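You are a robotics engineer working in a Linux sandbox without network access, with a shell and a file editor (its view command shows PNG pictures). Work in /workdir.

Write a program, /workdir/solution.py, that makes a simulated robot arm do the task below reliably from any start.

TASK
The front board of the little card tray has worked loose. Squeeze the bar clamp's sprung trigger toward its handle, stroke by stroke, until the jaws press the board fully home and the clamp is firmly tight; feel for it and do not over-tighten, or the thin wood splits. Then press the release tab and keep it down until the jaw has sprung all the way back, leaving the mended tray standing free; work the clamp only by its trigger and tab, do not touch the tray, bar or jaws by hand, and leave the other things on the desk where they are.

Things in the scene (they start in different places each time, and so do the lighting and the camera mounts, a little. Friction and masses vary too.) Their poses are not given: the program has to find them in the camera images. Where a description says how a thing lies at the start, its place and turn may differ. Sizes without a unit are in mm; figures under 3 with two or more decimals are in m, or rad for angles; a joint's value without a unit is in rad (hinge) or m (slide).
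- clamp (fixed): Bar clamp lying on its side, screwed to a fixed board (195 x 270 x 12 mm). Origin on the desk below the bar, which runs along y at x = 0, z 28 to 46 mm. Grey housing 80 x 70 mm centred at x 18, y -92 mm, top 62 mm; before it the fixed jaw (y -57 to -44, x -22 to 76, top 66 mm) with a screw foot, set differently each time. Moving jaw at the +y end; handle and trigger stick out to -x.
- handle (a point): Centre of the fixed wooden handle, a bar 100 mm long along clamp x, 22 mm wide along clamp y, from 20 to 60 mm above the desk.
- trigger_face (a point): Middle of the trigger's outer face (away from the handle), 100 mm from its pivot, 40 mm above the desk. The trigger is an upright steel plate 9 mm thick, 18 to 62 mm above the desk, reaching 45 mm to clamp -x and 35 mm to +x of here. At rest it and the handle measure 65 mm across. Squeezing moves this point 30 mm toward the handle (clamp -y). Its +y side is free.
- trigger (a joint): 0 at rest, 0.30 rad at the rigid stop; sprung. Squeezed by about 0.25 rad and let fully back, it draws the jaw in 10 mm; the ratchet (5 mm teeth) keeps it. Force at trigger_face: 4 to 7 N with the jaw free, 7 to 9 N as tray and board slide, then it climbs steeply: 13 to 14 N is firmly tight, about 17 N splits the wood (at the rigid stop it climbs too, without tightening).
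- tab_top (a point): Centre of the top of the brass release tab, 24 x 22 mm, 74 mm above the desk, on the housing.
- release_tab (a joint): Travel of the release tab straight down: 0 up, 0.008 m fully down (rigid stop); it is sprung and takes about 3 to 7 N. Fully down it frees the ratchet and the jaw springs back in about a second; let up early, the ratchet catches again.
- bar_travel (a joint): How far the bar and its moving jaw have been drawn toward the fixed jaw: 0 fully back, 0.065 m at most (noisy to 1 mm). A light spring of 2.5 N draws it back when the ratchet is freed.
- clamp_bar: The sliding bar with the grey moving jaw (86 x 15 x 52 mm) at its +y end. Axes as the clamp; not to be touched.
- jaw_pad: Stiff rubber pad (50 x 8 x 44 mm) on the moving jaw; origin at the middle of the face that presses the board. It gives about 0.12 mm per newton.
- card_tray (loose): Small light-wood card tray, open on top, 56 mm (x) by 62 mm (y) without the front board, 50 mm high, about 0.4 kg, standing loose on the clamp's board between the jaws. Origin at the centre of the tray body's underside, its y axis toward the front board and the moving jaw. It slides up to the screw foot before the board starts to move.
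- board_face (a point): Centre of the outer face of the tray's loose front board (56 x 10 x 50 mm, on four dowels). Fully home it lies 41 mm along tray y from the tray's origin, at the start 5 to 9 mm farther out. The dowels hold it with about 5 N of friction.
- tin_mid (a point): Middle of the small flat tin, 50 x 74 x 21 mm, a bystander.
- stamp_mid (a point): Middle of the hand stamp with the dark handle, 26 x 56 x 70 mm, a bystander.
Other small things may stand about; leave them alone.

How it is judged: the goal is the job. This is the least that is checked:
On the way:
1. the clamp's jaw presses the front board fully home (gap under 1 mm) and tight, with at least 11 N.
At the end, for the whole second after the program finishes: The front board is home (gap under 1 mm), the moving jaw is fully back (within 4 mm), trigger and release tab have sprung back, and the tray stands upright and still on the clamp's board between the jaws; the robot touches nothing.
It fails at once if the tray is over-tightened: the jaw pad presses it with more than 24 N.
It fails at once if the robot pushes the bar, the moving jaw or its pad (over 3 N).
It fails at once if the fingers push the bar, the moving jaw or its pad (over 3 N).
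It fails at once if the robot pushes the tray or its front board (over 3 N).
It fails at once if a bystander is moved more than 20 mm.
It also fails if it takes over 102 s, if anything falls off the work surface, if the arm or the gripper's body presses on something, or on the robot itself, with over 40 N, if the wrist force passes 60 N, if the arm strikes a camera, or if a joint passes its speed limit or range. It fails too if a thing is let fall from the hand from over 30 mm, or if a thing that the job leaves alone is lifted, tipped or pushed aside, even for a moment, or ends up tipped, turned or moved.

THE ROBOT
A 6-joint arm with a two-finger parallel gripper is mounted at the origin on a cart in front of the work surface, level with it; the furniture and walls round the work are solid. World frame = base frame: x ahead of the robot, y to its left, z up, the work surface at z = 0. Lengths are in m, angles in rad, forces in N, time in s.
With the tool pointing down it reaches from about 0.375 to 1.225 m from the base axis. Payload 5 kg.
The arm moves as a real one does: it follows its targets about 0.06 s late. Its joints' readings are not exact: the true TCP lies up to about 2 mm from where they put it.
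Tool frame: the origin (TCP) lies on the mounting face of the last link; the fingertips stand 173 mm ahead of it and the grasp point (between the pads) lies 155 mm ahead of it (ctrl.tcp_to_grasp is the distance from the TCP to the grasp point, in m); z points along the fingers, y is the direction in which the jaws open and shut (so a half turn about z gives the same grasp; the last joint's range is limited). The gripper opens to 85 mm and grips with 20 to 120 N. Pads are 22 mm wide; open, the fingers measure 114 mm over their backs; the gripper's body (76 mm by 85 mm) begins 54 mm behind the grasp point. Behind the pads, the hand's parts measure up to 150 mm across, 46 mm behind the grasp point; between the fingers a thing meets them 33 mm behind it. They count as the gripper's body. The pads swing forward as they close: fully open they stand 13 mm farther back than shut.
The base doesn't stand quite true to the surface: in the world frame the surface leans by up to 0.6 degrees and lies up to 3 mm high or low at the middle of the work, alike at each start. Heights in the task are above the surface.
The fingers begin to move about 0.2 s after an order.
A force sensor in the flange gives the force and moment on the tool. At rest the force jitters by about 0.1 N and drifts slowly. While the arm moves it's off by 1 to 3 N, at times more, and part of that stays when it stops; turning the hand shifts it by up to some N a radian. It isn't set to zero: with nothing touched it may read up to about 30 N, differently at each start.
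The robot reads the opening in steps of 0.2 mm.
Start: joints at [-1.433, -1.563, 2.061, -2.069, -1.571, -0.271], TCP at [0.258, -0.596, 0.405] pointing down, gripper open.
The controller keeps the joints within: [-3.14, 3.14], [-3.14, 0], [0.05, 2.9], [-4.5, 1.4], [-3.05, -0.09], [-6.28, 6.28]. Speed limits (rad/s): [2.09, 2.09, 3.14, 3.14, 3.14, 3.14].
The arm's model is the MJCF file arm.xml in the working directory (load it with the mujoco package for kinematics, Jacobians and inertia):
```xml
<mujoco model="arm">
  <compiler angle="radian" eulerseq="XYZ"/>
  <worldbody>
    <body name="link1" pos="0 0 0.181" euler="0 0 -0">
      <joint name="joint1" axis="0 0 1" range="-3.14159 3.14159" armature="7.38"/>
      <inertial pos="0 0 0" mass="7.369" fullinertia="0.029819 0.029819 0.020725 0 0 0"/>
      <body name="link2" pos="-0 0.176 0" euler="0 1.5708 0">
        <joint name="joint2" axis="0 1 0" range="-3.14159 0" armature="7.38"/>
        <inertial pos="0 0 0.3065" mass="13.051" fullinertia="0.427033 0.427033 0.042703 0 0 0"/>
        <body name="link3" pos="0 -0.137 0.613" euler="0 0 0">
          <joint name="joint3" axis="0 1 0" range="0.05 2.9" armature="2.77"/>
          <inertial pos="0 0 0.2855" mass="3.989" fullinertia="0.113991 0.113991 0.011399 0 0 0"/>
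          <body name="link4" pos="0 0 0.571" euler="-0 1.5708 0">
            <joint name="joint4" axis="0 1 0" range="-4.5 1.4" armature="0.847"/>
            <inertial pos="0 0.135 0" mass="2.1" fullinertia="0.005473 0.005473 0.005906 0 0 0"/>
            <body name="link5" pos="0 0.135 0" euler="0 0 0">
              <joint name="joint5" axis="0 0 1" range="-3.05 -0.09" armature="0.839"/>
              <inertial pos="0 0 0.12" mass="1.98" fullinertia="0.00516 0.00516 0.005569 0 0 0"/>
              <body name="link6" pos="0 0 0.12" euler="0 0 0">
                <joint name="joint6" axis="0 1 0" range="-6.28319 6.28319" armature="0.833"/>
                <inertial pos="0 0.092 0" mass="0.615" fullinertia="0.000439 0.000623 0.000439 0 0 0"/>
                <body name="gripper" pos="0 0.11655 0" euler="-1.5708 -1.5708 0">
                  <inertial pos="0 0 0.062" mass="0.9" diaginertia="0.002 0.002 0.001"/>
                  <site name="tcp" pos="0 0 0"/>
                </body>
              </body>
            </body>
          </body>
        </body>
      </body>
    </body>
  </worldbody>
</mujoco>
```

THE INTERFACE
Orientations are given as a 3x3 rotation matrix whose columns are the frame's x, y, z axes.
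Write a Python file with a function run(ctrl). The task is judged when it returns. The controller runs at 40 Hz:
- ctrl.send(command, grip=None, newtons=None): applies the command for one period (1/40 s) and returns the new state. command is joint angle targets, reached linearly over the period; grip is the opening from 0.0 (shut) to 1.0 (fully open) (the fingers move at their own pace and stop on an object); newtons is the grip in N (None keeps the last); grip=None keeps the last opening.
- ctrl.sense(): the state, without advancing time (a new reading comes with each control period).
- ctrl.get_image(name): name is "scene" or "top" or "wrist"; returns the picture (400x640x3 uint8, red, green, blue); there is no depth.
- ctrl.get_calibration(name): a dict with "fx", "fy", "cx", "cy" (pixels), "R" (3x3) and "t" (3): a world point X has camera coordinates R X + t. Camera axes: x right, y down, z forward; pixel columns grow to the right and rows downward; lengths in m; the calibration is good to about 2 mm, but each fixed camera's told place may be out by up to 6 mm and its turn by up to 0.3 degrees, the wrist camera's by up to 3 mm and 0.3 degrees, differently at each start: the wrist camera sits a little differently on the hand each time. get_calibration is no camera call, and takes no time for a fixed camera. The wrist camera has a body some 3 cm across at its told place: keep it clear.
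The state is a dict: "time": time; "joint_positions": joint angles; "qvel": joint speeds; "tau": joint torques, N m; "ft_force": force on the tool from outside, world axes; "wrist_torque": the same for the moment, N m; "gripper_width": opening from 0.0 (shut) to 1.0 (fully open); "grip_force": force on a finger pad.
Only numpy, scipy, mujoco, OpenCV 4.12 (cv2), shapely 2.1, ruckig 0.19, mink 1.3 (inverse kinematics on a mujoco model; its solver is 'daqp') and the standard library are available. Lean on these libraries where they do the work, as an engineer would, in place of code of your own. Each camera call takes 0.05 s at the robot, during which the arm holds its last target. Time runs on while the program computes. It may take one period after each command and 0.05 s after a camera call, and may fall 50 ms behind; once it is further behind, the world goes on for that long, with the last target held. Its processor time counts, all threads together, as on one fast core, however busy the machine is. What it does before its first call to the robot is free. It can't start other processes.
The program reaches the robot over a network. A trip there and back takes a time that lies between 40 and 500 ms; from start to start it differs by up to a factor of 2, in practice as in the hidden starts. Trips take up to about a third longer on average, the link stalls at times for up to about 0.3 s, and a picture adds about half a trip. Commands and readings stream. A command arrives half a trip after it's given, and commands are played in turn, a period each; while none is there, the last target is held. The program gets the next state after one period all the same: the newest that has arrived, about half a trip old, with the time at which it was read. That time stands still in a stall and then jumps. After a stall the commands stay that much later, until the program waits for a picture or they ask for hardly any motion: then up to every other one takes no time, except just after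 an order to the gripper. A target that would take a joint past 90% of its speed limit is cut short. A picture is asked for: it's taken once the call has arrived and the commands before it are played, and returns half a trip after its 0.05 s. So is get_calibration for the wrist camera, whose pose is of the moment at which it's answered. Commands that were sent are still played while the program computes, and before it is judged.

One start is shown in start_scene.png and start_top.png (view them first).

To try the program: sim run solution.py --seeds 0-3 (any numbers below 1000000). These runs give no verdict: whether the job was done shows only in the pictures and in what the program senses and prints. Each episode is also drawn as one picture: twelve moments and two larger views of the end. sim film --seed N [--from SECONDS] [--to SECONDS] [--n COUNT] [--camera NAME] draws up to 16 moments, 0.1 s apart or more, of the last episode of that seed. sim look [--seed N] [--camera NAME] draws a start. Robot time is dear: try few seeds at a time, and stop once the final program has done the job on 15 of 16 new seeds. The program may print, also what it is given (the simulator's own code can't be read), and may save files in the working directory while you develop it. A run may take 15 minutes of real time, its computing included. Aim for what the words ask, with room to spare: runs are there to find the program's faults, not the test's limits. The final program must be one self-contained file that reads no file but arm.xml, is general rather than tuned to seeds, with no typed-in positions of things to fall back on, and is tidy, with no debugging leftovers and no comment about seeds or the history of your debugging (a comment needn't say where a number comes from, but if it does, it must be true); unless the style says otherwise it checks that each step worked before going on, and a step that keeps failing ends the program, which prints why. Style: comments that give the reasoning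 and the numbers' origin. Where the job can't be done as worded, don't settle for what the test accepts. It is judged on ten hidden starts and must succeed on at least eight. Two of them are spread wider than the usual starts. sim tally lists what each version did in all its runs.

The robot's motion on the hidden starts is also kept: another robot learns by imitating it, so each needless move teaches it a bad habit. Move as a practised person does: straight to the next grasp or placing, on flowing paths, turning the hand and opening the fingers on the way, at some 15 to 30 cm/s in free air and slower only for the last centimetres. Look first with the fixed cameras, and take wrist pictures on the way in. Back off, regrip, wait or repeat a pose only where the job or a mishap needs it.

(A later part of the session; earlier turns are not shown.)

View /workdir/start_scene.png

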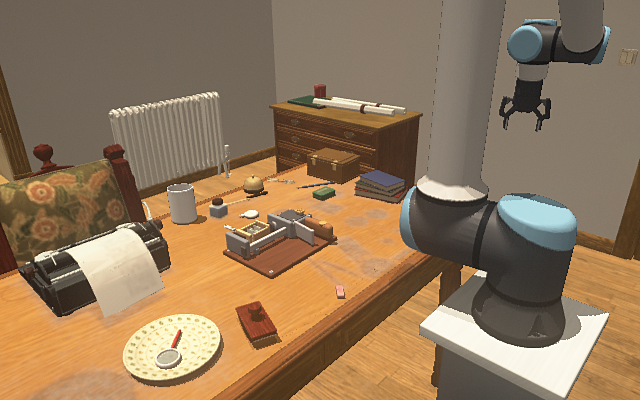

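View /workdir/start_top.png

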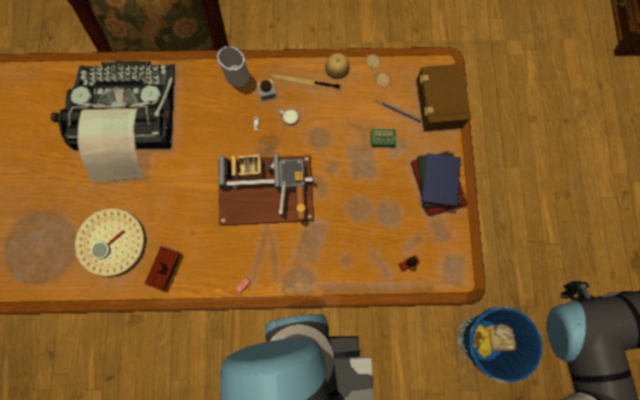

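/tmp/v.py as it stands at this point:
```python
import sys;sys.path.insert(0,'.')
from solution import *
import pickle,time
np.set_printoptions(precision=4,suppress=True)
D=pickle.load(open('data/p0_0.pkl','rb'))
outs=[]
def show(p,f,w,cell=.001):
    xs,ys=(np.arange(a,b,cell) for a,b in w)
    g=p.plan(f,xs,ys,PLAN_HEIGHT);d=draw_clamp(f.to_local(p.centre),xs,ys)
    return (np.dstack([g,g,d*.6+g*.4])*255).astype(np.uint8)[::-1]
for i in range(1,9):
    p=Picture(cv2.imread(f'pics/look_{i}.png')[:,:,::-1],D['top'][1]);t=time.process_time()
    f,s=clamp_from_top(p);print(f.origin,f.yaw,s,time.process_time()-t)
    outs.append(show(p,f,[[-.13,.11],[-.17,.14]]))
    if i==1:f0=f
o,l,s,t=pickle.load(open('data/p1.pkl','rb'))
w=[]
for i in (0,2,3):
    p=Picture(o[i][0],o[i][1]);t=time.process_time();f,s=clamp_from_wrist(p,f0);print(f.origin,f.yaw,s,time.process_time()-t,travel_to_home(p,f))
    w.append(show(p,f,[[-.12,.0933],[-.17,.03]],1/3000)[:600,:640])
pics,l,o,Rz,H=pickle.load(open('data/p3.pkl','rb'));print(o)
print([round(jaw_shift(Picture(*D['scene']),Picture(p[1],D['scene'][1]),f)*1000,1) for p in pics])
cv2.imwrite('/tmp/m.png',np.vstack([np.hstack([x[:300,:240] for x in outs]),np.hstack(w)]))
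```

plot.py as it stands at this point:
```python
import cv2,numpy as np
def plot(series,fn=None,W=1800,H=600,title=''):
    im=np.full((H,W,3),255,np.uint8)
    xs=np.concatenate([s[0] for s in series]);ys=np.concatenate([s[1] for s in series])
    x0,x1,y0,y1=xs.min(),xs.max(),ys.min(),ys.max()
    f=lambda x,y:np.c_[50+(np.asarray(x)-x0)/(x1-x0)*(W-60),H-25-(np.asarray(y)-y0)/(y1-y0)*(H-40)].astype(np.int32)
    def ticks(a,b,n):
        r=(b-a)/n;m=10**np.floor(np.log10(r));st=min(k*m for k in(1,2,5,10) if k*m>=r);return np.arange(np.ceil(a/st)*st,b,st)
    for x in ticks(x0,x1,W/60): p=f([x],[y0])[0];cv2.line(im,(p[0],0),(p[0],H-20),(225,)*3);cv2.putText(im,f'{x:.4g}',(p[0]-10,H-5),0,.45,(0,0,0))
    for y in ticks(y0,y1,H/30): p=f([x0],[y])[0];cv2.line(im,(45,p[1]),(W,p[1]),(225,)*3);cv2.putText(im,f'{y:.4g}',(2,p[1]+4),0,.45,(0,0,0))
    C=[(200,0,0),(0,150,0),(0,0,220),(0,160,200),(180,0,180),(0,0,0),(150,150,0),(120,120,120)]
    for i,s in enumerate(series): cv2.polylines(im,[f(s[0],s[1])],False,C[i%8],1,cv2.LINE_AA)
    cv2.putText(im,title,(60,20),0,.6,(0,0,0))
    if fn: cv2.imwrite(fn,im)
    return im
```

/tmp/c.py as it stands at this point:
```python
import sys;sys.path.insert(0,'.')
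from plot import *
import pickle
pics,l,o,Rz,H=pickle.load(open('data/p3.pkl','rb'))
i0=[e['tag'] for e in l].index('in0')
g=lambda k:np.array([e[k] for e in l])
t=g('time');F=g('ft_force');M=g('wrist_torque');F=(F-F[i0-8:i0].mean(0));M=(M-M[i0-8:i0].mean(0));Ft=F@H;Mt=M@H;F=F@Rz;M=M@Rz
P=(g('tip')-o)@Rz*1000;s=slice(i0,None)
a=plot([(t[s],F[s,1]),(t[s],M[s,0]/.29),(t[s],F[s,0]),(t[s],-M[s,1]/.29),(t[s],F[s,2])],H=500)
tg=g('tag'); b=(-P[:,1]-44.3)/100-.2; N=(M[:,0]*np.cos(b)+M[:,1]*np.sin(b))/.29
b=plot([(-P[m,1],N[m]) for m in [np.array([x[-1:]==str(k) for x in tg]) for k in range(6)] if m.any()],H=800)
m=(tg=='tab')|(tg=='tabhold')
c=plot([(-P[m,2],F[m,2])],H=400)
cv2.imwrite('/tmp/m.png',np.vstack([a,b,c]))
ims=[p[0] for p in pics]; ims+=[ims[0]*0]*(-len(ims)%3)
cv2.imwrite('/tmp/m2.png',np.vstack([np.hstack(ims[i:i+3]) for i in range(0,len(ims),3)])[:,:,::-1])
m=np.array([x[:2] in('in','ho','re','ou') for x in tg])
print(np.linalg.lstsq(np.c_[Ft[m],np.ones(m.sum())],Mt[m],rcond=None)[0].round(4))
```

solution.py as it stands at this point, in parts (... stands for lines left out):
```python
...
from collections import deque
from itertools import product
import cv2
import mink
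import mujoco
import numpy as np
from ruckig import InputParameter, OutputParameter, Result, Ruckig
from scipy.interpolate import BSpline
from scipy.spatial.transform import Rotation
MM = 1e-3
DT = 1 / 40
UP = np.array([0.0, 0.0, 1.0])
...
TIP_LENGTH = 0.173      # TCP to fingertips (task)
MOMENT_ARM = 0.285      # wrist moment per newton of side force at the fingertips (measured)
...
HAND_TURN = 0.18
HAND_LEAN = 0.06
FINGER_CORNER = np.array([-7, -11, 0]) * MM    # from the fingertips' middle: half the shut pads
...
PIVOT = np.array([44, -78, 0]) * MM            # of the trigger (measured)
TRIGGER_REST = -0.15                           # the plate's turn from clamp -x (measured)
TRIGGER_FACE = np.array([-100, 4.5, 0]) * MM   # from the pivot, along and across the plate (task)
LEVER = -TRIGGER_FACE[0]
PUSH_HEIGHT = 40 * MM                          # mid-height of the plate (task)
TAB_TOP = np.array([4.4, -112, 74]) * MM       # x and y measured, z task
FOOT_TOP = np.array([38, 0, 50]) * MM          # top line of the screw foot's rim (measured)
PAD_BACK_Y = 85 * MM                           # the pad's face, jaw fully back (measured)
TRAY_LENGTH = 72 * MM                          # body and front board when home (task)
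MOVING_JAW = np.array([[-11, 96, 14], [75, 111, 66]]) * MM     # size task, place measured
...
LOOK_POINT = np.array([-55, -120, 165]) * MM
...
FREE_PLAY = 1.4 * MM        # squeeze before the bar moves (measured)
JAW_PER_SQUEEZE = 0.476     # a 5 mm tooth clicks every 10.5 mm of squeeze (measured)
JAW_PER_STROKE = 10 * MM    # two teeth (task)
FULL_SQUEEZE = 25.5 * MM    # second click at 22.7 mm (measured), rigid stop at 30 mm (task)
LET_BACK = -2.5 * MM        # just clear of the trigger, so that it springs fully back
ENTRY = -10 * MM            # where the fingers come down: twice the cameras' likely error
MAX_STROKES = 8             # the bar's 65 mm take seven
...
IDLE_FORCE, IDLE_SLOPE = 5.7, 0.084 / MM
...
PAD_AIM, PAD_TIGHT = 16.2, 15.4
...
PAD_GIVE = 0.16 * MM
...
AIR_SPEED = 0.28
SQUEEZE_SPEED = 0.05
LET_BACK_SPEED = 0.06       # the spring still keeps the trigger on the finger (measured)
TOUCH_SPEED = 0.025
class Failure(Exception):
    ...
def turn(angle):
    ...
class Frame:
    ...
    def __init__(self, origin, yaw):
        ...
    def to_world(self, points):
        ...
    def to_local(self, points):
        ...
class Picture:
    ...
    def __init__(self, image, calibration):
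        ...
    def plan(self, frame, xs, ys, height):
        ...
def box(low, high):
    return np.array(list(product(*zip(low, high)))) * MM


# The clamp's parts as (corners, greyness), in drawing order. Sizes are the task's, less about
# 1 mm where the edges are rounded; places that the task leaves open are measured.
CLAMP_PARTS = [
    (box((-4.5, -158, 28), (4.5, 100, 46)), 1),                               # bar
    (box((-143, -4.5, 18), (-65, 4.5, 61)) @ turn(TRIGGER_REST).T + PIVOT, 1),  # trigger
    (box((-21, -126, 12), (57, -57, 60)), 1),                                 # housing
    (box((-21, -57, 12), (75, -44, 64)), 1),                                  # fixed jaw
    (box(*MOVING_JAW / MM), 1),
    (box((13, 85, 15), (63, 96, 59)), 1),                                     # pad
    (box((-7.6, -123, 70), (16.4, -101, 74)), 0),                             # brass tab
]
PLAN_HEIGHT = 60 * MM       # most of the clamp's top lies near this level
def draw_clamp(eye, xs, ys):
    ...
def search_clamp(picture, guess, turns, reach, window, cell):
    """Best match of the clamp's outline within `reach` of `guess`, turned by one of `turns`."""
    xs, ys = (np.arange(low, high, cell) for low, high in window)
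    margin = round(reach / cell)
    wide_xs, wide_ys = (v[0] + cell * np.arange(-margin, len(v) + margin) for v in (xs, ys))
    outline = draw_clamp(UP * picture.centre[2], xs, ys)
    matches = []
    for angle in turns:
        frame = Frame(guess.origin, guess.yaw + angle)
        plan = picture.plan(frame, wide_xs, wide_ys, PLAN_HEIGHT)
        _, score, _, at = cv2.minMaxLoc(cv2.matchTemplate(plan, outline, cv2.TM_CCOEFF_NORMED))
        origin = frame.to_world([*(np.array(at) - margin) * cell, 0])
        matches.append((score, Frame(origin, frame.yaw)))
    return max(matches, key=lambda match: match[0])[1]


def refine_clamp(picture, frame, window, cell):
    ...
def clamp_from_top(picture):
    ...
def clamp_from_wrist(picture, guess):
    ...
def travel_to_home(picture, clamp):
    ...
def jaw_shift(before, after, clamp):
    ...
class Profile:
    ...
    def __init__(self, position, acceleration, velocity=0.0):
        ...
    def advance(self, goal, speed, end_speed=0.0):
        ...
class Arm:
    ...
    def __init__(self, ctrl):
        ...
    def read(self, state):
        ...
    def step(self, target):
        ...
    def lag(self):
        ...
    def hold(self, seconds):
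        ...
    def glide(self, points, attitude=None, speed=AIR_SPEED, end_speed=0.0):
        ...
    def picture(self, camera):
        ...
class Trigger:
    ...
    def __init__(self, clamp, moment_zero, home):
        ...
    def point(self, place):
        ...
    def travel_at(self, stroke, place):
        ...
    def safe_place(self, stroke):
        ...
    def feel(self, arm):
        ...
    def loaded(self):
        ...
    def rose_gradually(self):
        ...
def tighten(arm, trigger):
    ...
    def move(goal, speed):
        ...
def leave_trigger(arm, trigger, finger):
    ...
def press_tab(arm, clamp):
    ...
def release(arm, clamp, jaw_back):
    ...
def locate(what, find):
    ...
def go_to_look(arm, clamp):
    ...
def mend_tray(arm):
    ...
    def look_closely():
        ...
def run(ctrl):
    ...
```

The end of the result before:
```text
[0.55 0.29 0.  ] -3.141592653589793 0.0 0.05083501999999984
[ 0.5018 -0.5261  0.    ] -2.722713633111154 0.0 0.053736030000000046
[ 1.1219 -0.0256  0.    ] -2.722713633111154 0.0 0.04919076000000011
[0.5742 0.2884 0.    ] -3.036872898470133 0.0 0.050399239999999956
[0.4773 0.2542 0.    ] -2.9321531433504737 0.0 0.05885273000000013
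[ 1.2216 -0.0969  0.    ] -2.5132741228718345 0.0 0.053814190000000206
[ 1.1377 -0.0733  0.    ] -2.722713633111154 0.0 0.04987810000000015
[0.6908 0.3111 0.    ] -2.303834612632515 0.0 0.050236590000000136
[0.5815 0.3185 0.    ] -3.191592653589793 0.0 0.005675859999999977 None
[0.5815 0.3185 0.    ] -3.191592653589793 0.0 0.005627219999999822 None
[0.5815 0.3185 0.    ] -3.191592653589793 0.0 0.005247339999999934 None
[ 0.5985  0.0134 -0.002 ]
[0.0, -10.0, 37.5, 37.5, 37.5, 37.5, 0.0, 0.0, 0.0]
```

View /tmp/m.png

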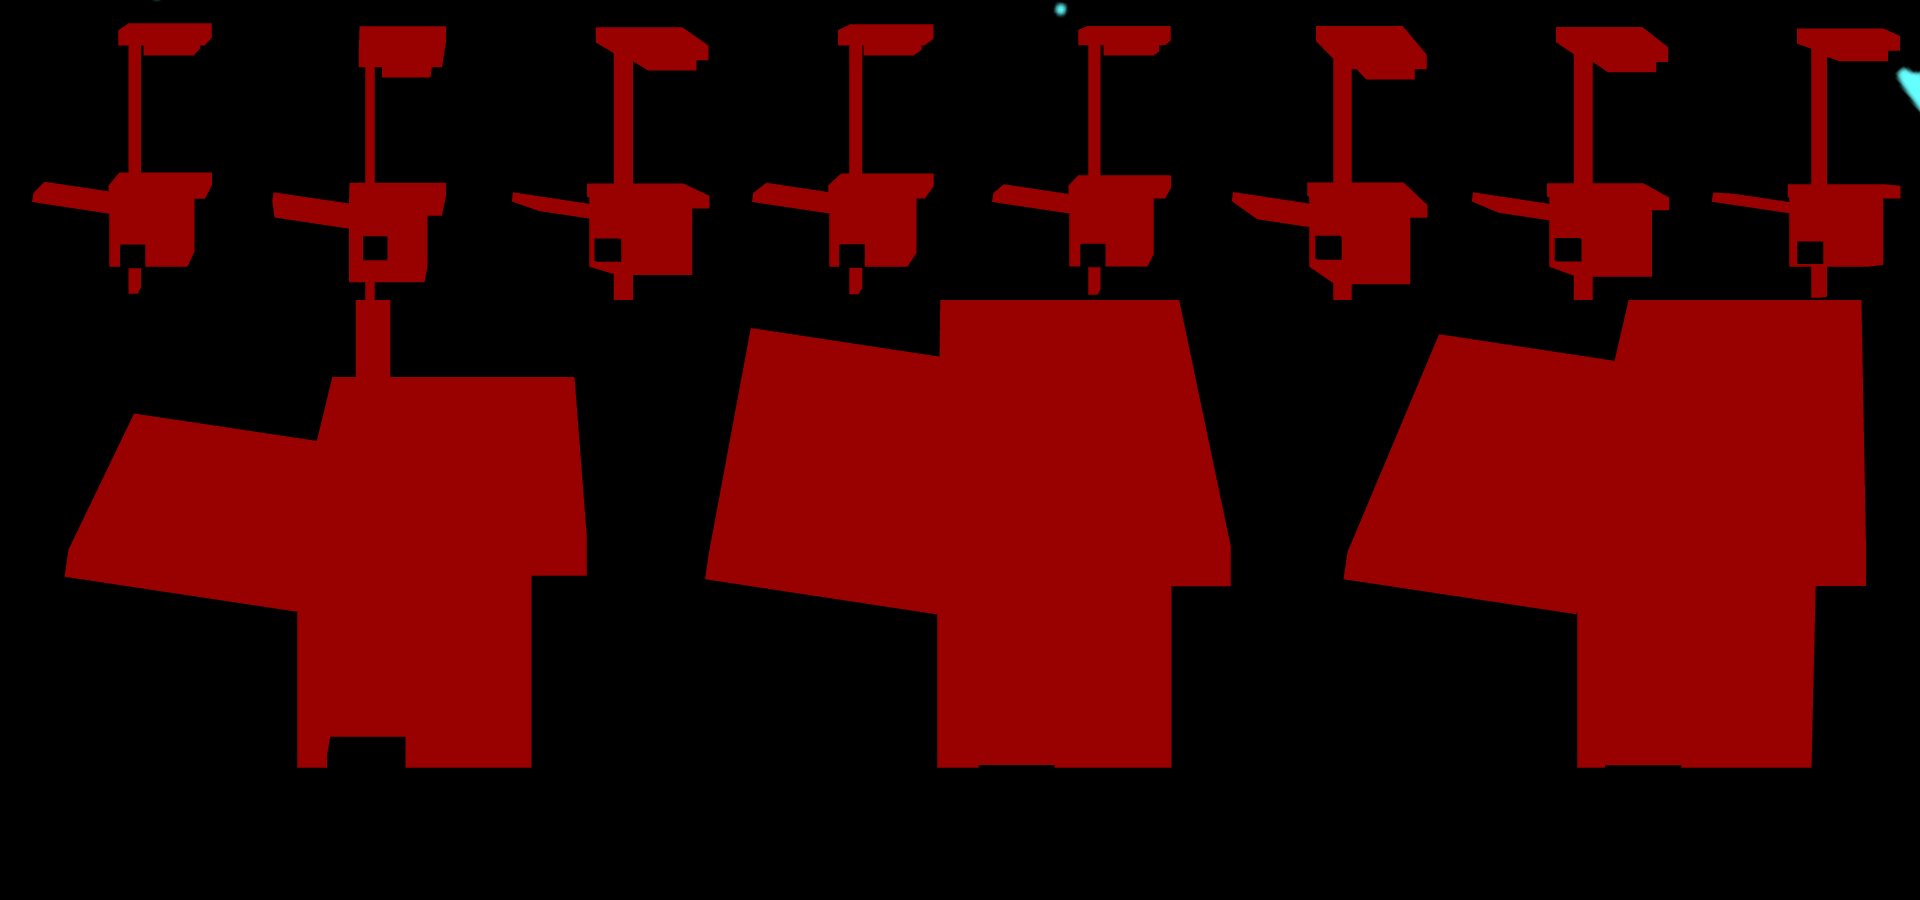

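```bash
cd /workdir; python - <<'E'
s=open('solution.py').read()
s=s.replace("""    matches = []
""","""    # A faint chequer keeps blank desk, where correlation is 0 / 0, from matching by chance.
    chequer = 0.1 * (np.indices((len(wide_ys), len(wide_xs))).sum(axis=0) % 2).astype(np.float32)
    matches = []
""").replace("picture.plan(frame, wide_xs, wide_ys, PLAN_HEIGHT)","picture.plan(frame, wide_xs, wide_ys, PLAN_HEIGHT) + chequer")
open('solution.py','w').write(s)
E
python /tmp/v.py
```

View /tmp/m.png

```text
[0.6024 0.0172 0.    ] -0.24078755094509913 0.9236257108786905 0.05947851000000015
[0.643  0.1706 0.    ] 0.24160639294845393 0.9211774215899221 0.05665018999999982
[0.5625 0.1542 0.    ] -0.18454736883708617 0.9029141314612124 0.055896989999999924
[ 0.6592 -0.0004  0.    ] 0.022296833514701575 0.9301408127561022 0.05758635000000001
[0.6251 0.0141 0.    ] -0.1423121878141694 0.9119585383871371 0.056548860000000145
[0.5323 0.2171 0.    ] -0.07960113248365927 0.8622102946593955 0.05587073000000009
[0.6551 0.0809 0.    ] -0.12274986132608431 0.8671033827471328 0.06185321999999993
[0.5928 0.1029 0.    ] -0.12273125338462818 0.914195481413339 0.05725025000000006
[0.5961 0.016  0.    ] -0.24588067197313873 0.8014132839565213 0.016260790000000025 0.027749999999999997
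[0.598  0.0139 0.    ] -0.24445150492087347 0.9239234324923478 0.013907850000000055 0.034
[0.5961 0.0146 0.    ] -0.24440790009525015 0.8965684692879813 0.01752474000000004 0.03075
[ 0.5985  0.0134 -0.002 ]
[0.0, 9.0, 19.0, 28.5, 30.5, 28.5, 0.0, 0.0, 0.0]
```

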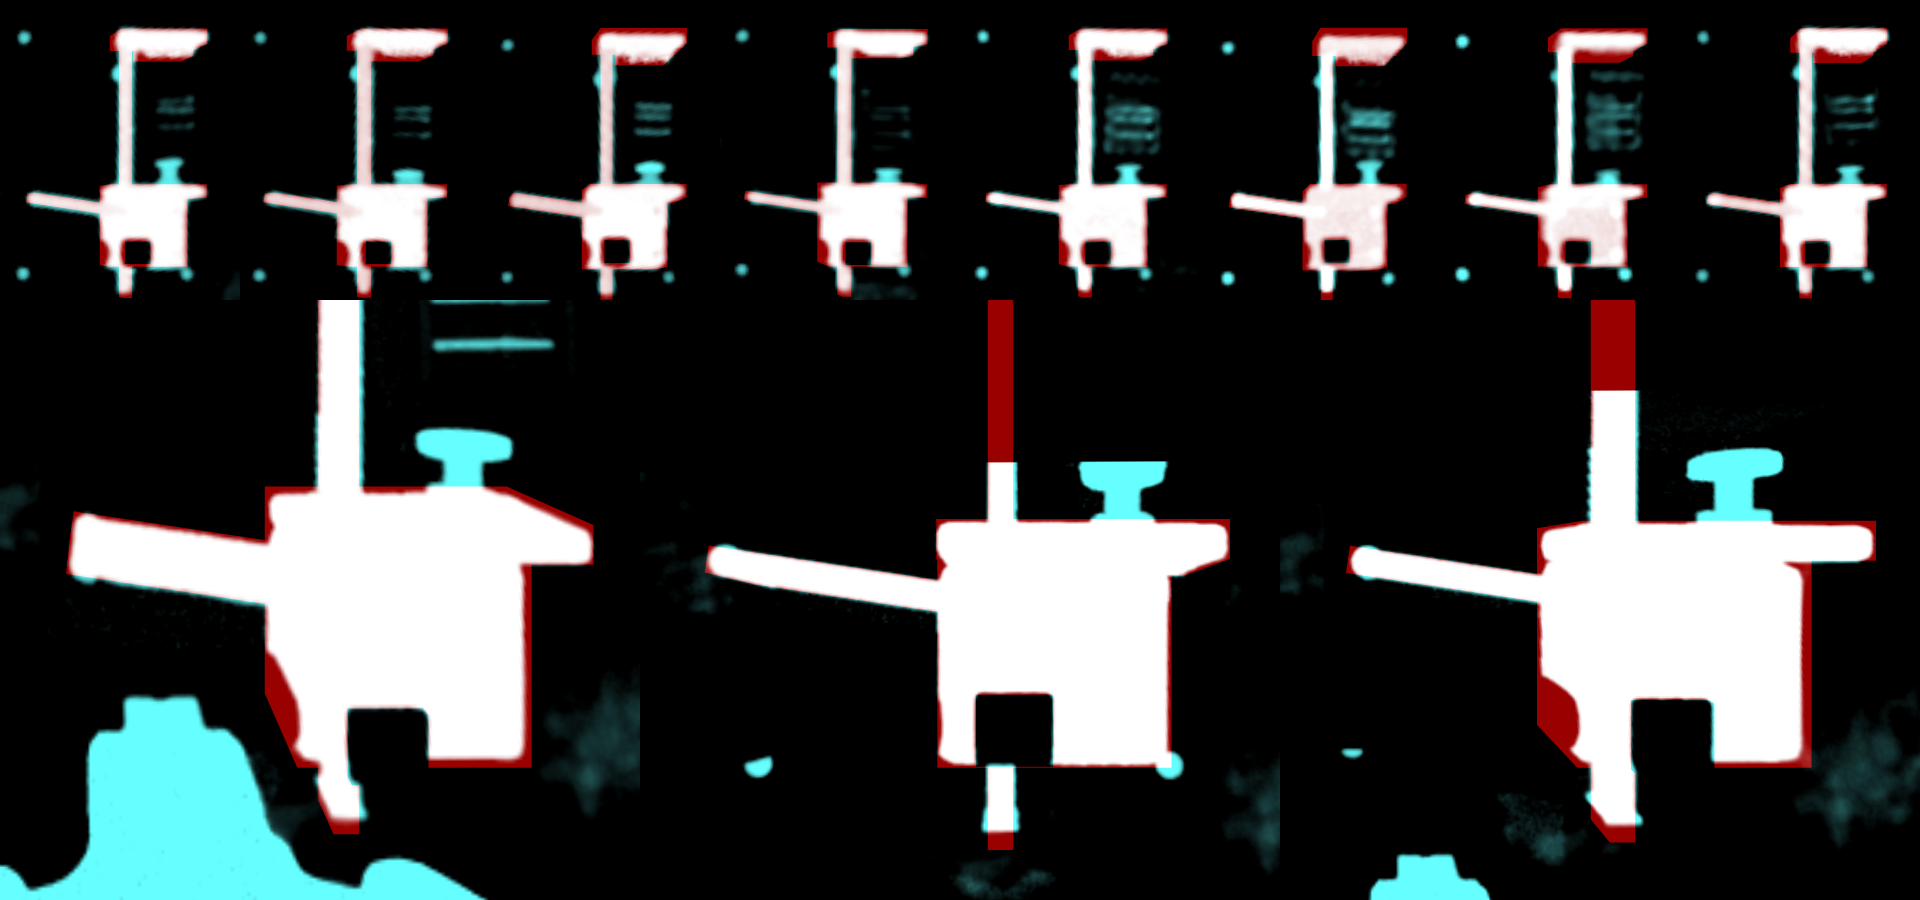

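```bash
cd /workdir; python - <<'E'
s=open('solution.py').read()
s=s.replace("(-4.5, -158, 28)","(-4.5, -152, 28)").replace("(57, -57, 60)","(56, -57, 60)")
s=s.replace("""    (box((-7.6, -123, 70)""","""    (box((-121, -122, 22), (-22, -102, 58)), 0),                              # wooden handle
    (box((-7.6, -123, 70)""")
open('solution.py','w').write(s)
E
cat > hook.py <<'E'

_run = run
def run(ctrl):
    import pickle, os
    L=dict(st=[],img=[],tr=[],obj={})
    class C:
        def __getattr__(s,k): return getattr(ctrl,k)
        def send(s,q,**k):
            r=ctrl.send(q,**k); L['st'].append(dict(r,q=np.array(q))); return r
        def get_image(s,n):
            r=ctrl.get_image(n); L['img'].append((n,r,ctrl.sense(),None if n=='wrist' else ctrl.get_calibration(n))); return r
    f=Trigger.feel
    def feel(s,arm):
        f(s,arm); L['tr'].append((arm.state['time'],s.stroke,s.returning,s.place,s.force,s.rest,s.safe_travel,s.rest_doubt))
        L['obj']=dict(o=s.clamp.origin,yaw=s.clamp.yaw,lag=arm.lag,rec=s.record,lens=arm.lens,ma=arm.mount_axes,ms=arm.mount_shift)
        L['arm']=arm
    Trigger.feel=feel
    try:
        _run(C())
        arm=L['arm']; o=L['obj']; print('lag',round(o['lag'],2),'rest',np.round(np.array(L['tr'][-1])[[5,7]]*1e3,1),'pose',o['o'].round(3),round(o['yaw'],2),'t',arm.state['time'])
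        L['n']=len(L['st'])
        arm.glide([Frame(o['o'],o['yaw']).to_world([.02,-.03,.13])]); arm.hold(.1); L['end']=ctrl.get_image('wrist')
    finally:
        L.pop('arm',None)
        k=len([x for x in os.listdir('data') if x.startswith('r')]); pickle.dump(L,open(f'data/r{k:03d}.pkl','wb')); print('log',k)
E
cat > an.py <<'E'
import sys,pickle
from plot import *
from solution import *
m=mujoco.MjModel.from_xml_path('arm.xml');d=mujoco.MjData(m)
def tip(q):
    d.qpos[:]=q;mujoco.mj_kinematics(m,d);return d.site_xpos[0]+.173*d.site_xmat[0].reshape(3,3)[:,2]
rows=[];ims=[]
for k in map(int,sys.argv[1:]):
    L=pickle.load(open(f'data/r{k:03d}.pkl','rb'));o=L['obj'];fr=Frame(o['o'],o['yaw']);st=L['st'][:L.get('n')]
    t=np.array([e['time'] for e in st]);P=fr.to_local([tip(e['joint_positions']) for e in st])*1e3;F=np.array([e['ft_force'] for e in st])
    T=np.array(L['tr'],float);rest=T[-1,5]
    a=plot([((T[s,3]-rest)*1e3,T[s,4]) for s in [(T[:,1]==i)&(T[:,2]==0) for i in range(int(T[-1,1])+1)]]+[(np.array([0,25.]),5.7+.084*np.array([0,25.]))],W=700,H=400,title=str(k))
    s=t>T[0,0]-1
    b=plot([(t[s],-P[s,1]),(t[s],P[s,2].clip(0,120))],W=750,H=400)
    s=(t>T[-1,0]+1)&(P[:,1]<-108)&(P[:,2]<88);c=plot([(-P[s,2],F[s,2]-F[s,2][0])],W=450,H=400)
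    rows.append(np.hstack([a,b,c]))
    w=[x[1] for x in L['img'] if x[0]=='wrist'][-1]; ims.append(np.hstack([w[:300],L.get('end',w*0)[:300,220:540]])[:,:,::-1])
cv2.imwrite('/tmp/m.png',np.vstack(rows)); ims+=[ims[0]*0]*(len(ims)%2)
cv2.imwrite('/tmp/m2.png',np.vstack([np.hstack(ims[i:i+2]) for i in range(0,len(ims),2)]))
E
cat solution.py hook.py > dev.py; sim run dev.py --seeds 1-2; python an.py 0 1
```

View /tmp/m.png

View /tmp/m2.png

```text
seed 1: ran (29.3 s, 0.07 s of it while the program computed)
  peaks (forces smoothed over 0.04 s; joint_speed as a share of its limit): {'wrist_N': 15.12, 'joint_speed': 0.3}
  printed:
    stopped: the trigger is stuck at 13.3 N
    lag 0.27 rest [-1.6  0.7] pose [0.612 0.14  0.   ] 0.22 t 26.525
    log 1
seed 2: ran (27.47 s, 0.08 s of it while the program computed)
  peaks (forces smoothed over 0.04 s; joint_speed as a share of its limit): {'wrist_N': 16.94, 'joint_speed': 0.33}
  printed:
    stopped: the trigger is stuck at 13.8 N
    lag 0.22 rest [-2.  1.] pose [0.543 0.139 0.   ] -0.21 t 24.7583
    log 0
seed 1 drawn, picture: /workdir/pics/film_7_1.png
seed 2 drawn, picture: /workdir/pics/film_7_2.png
2 run
Traceback (most recent call last):
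  File "/workdir/an.py", line 15, in <module>
    s=(t>T[-1,0]+1)&(P[:,1]<-108)&(P[:,2]<88);c=plot([(-P[s,2],F[s,2]-F[s,2][0])],W=450,H=400)
                                                                      ~~~~~~^^^
IndexError: index 0 is out of bounds for axis 0 with size 0
```

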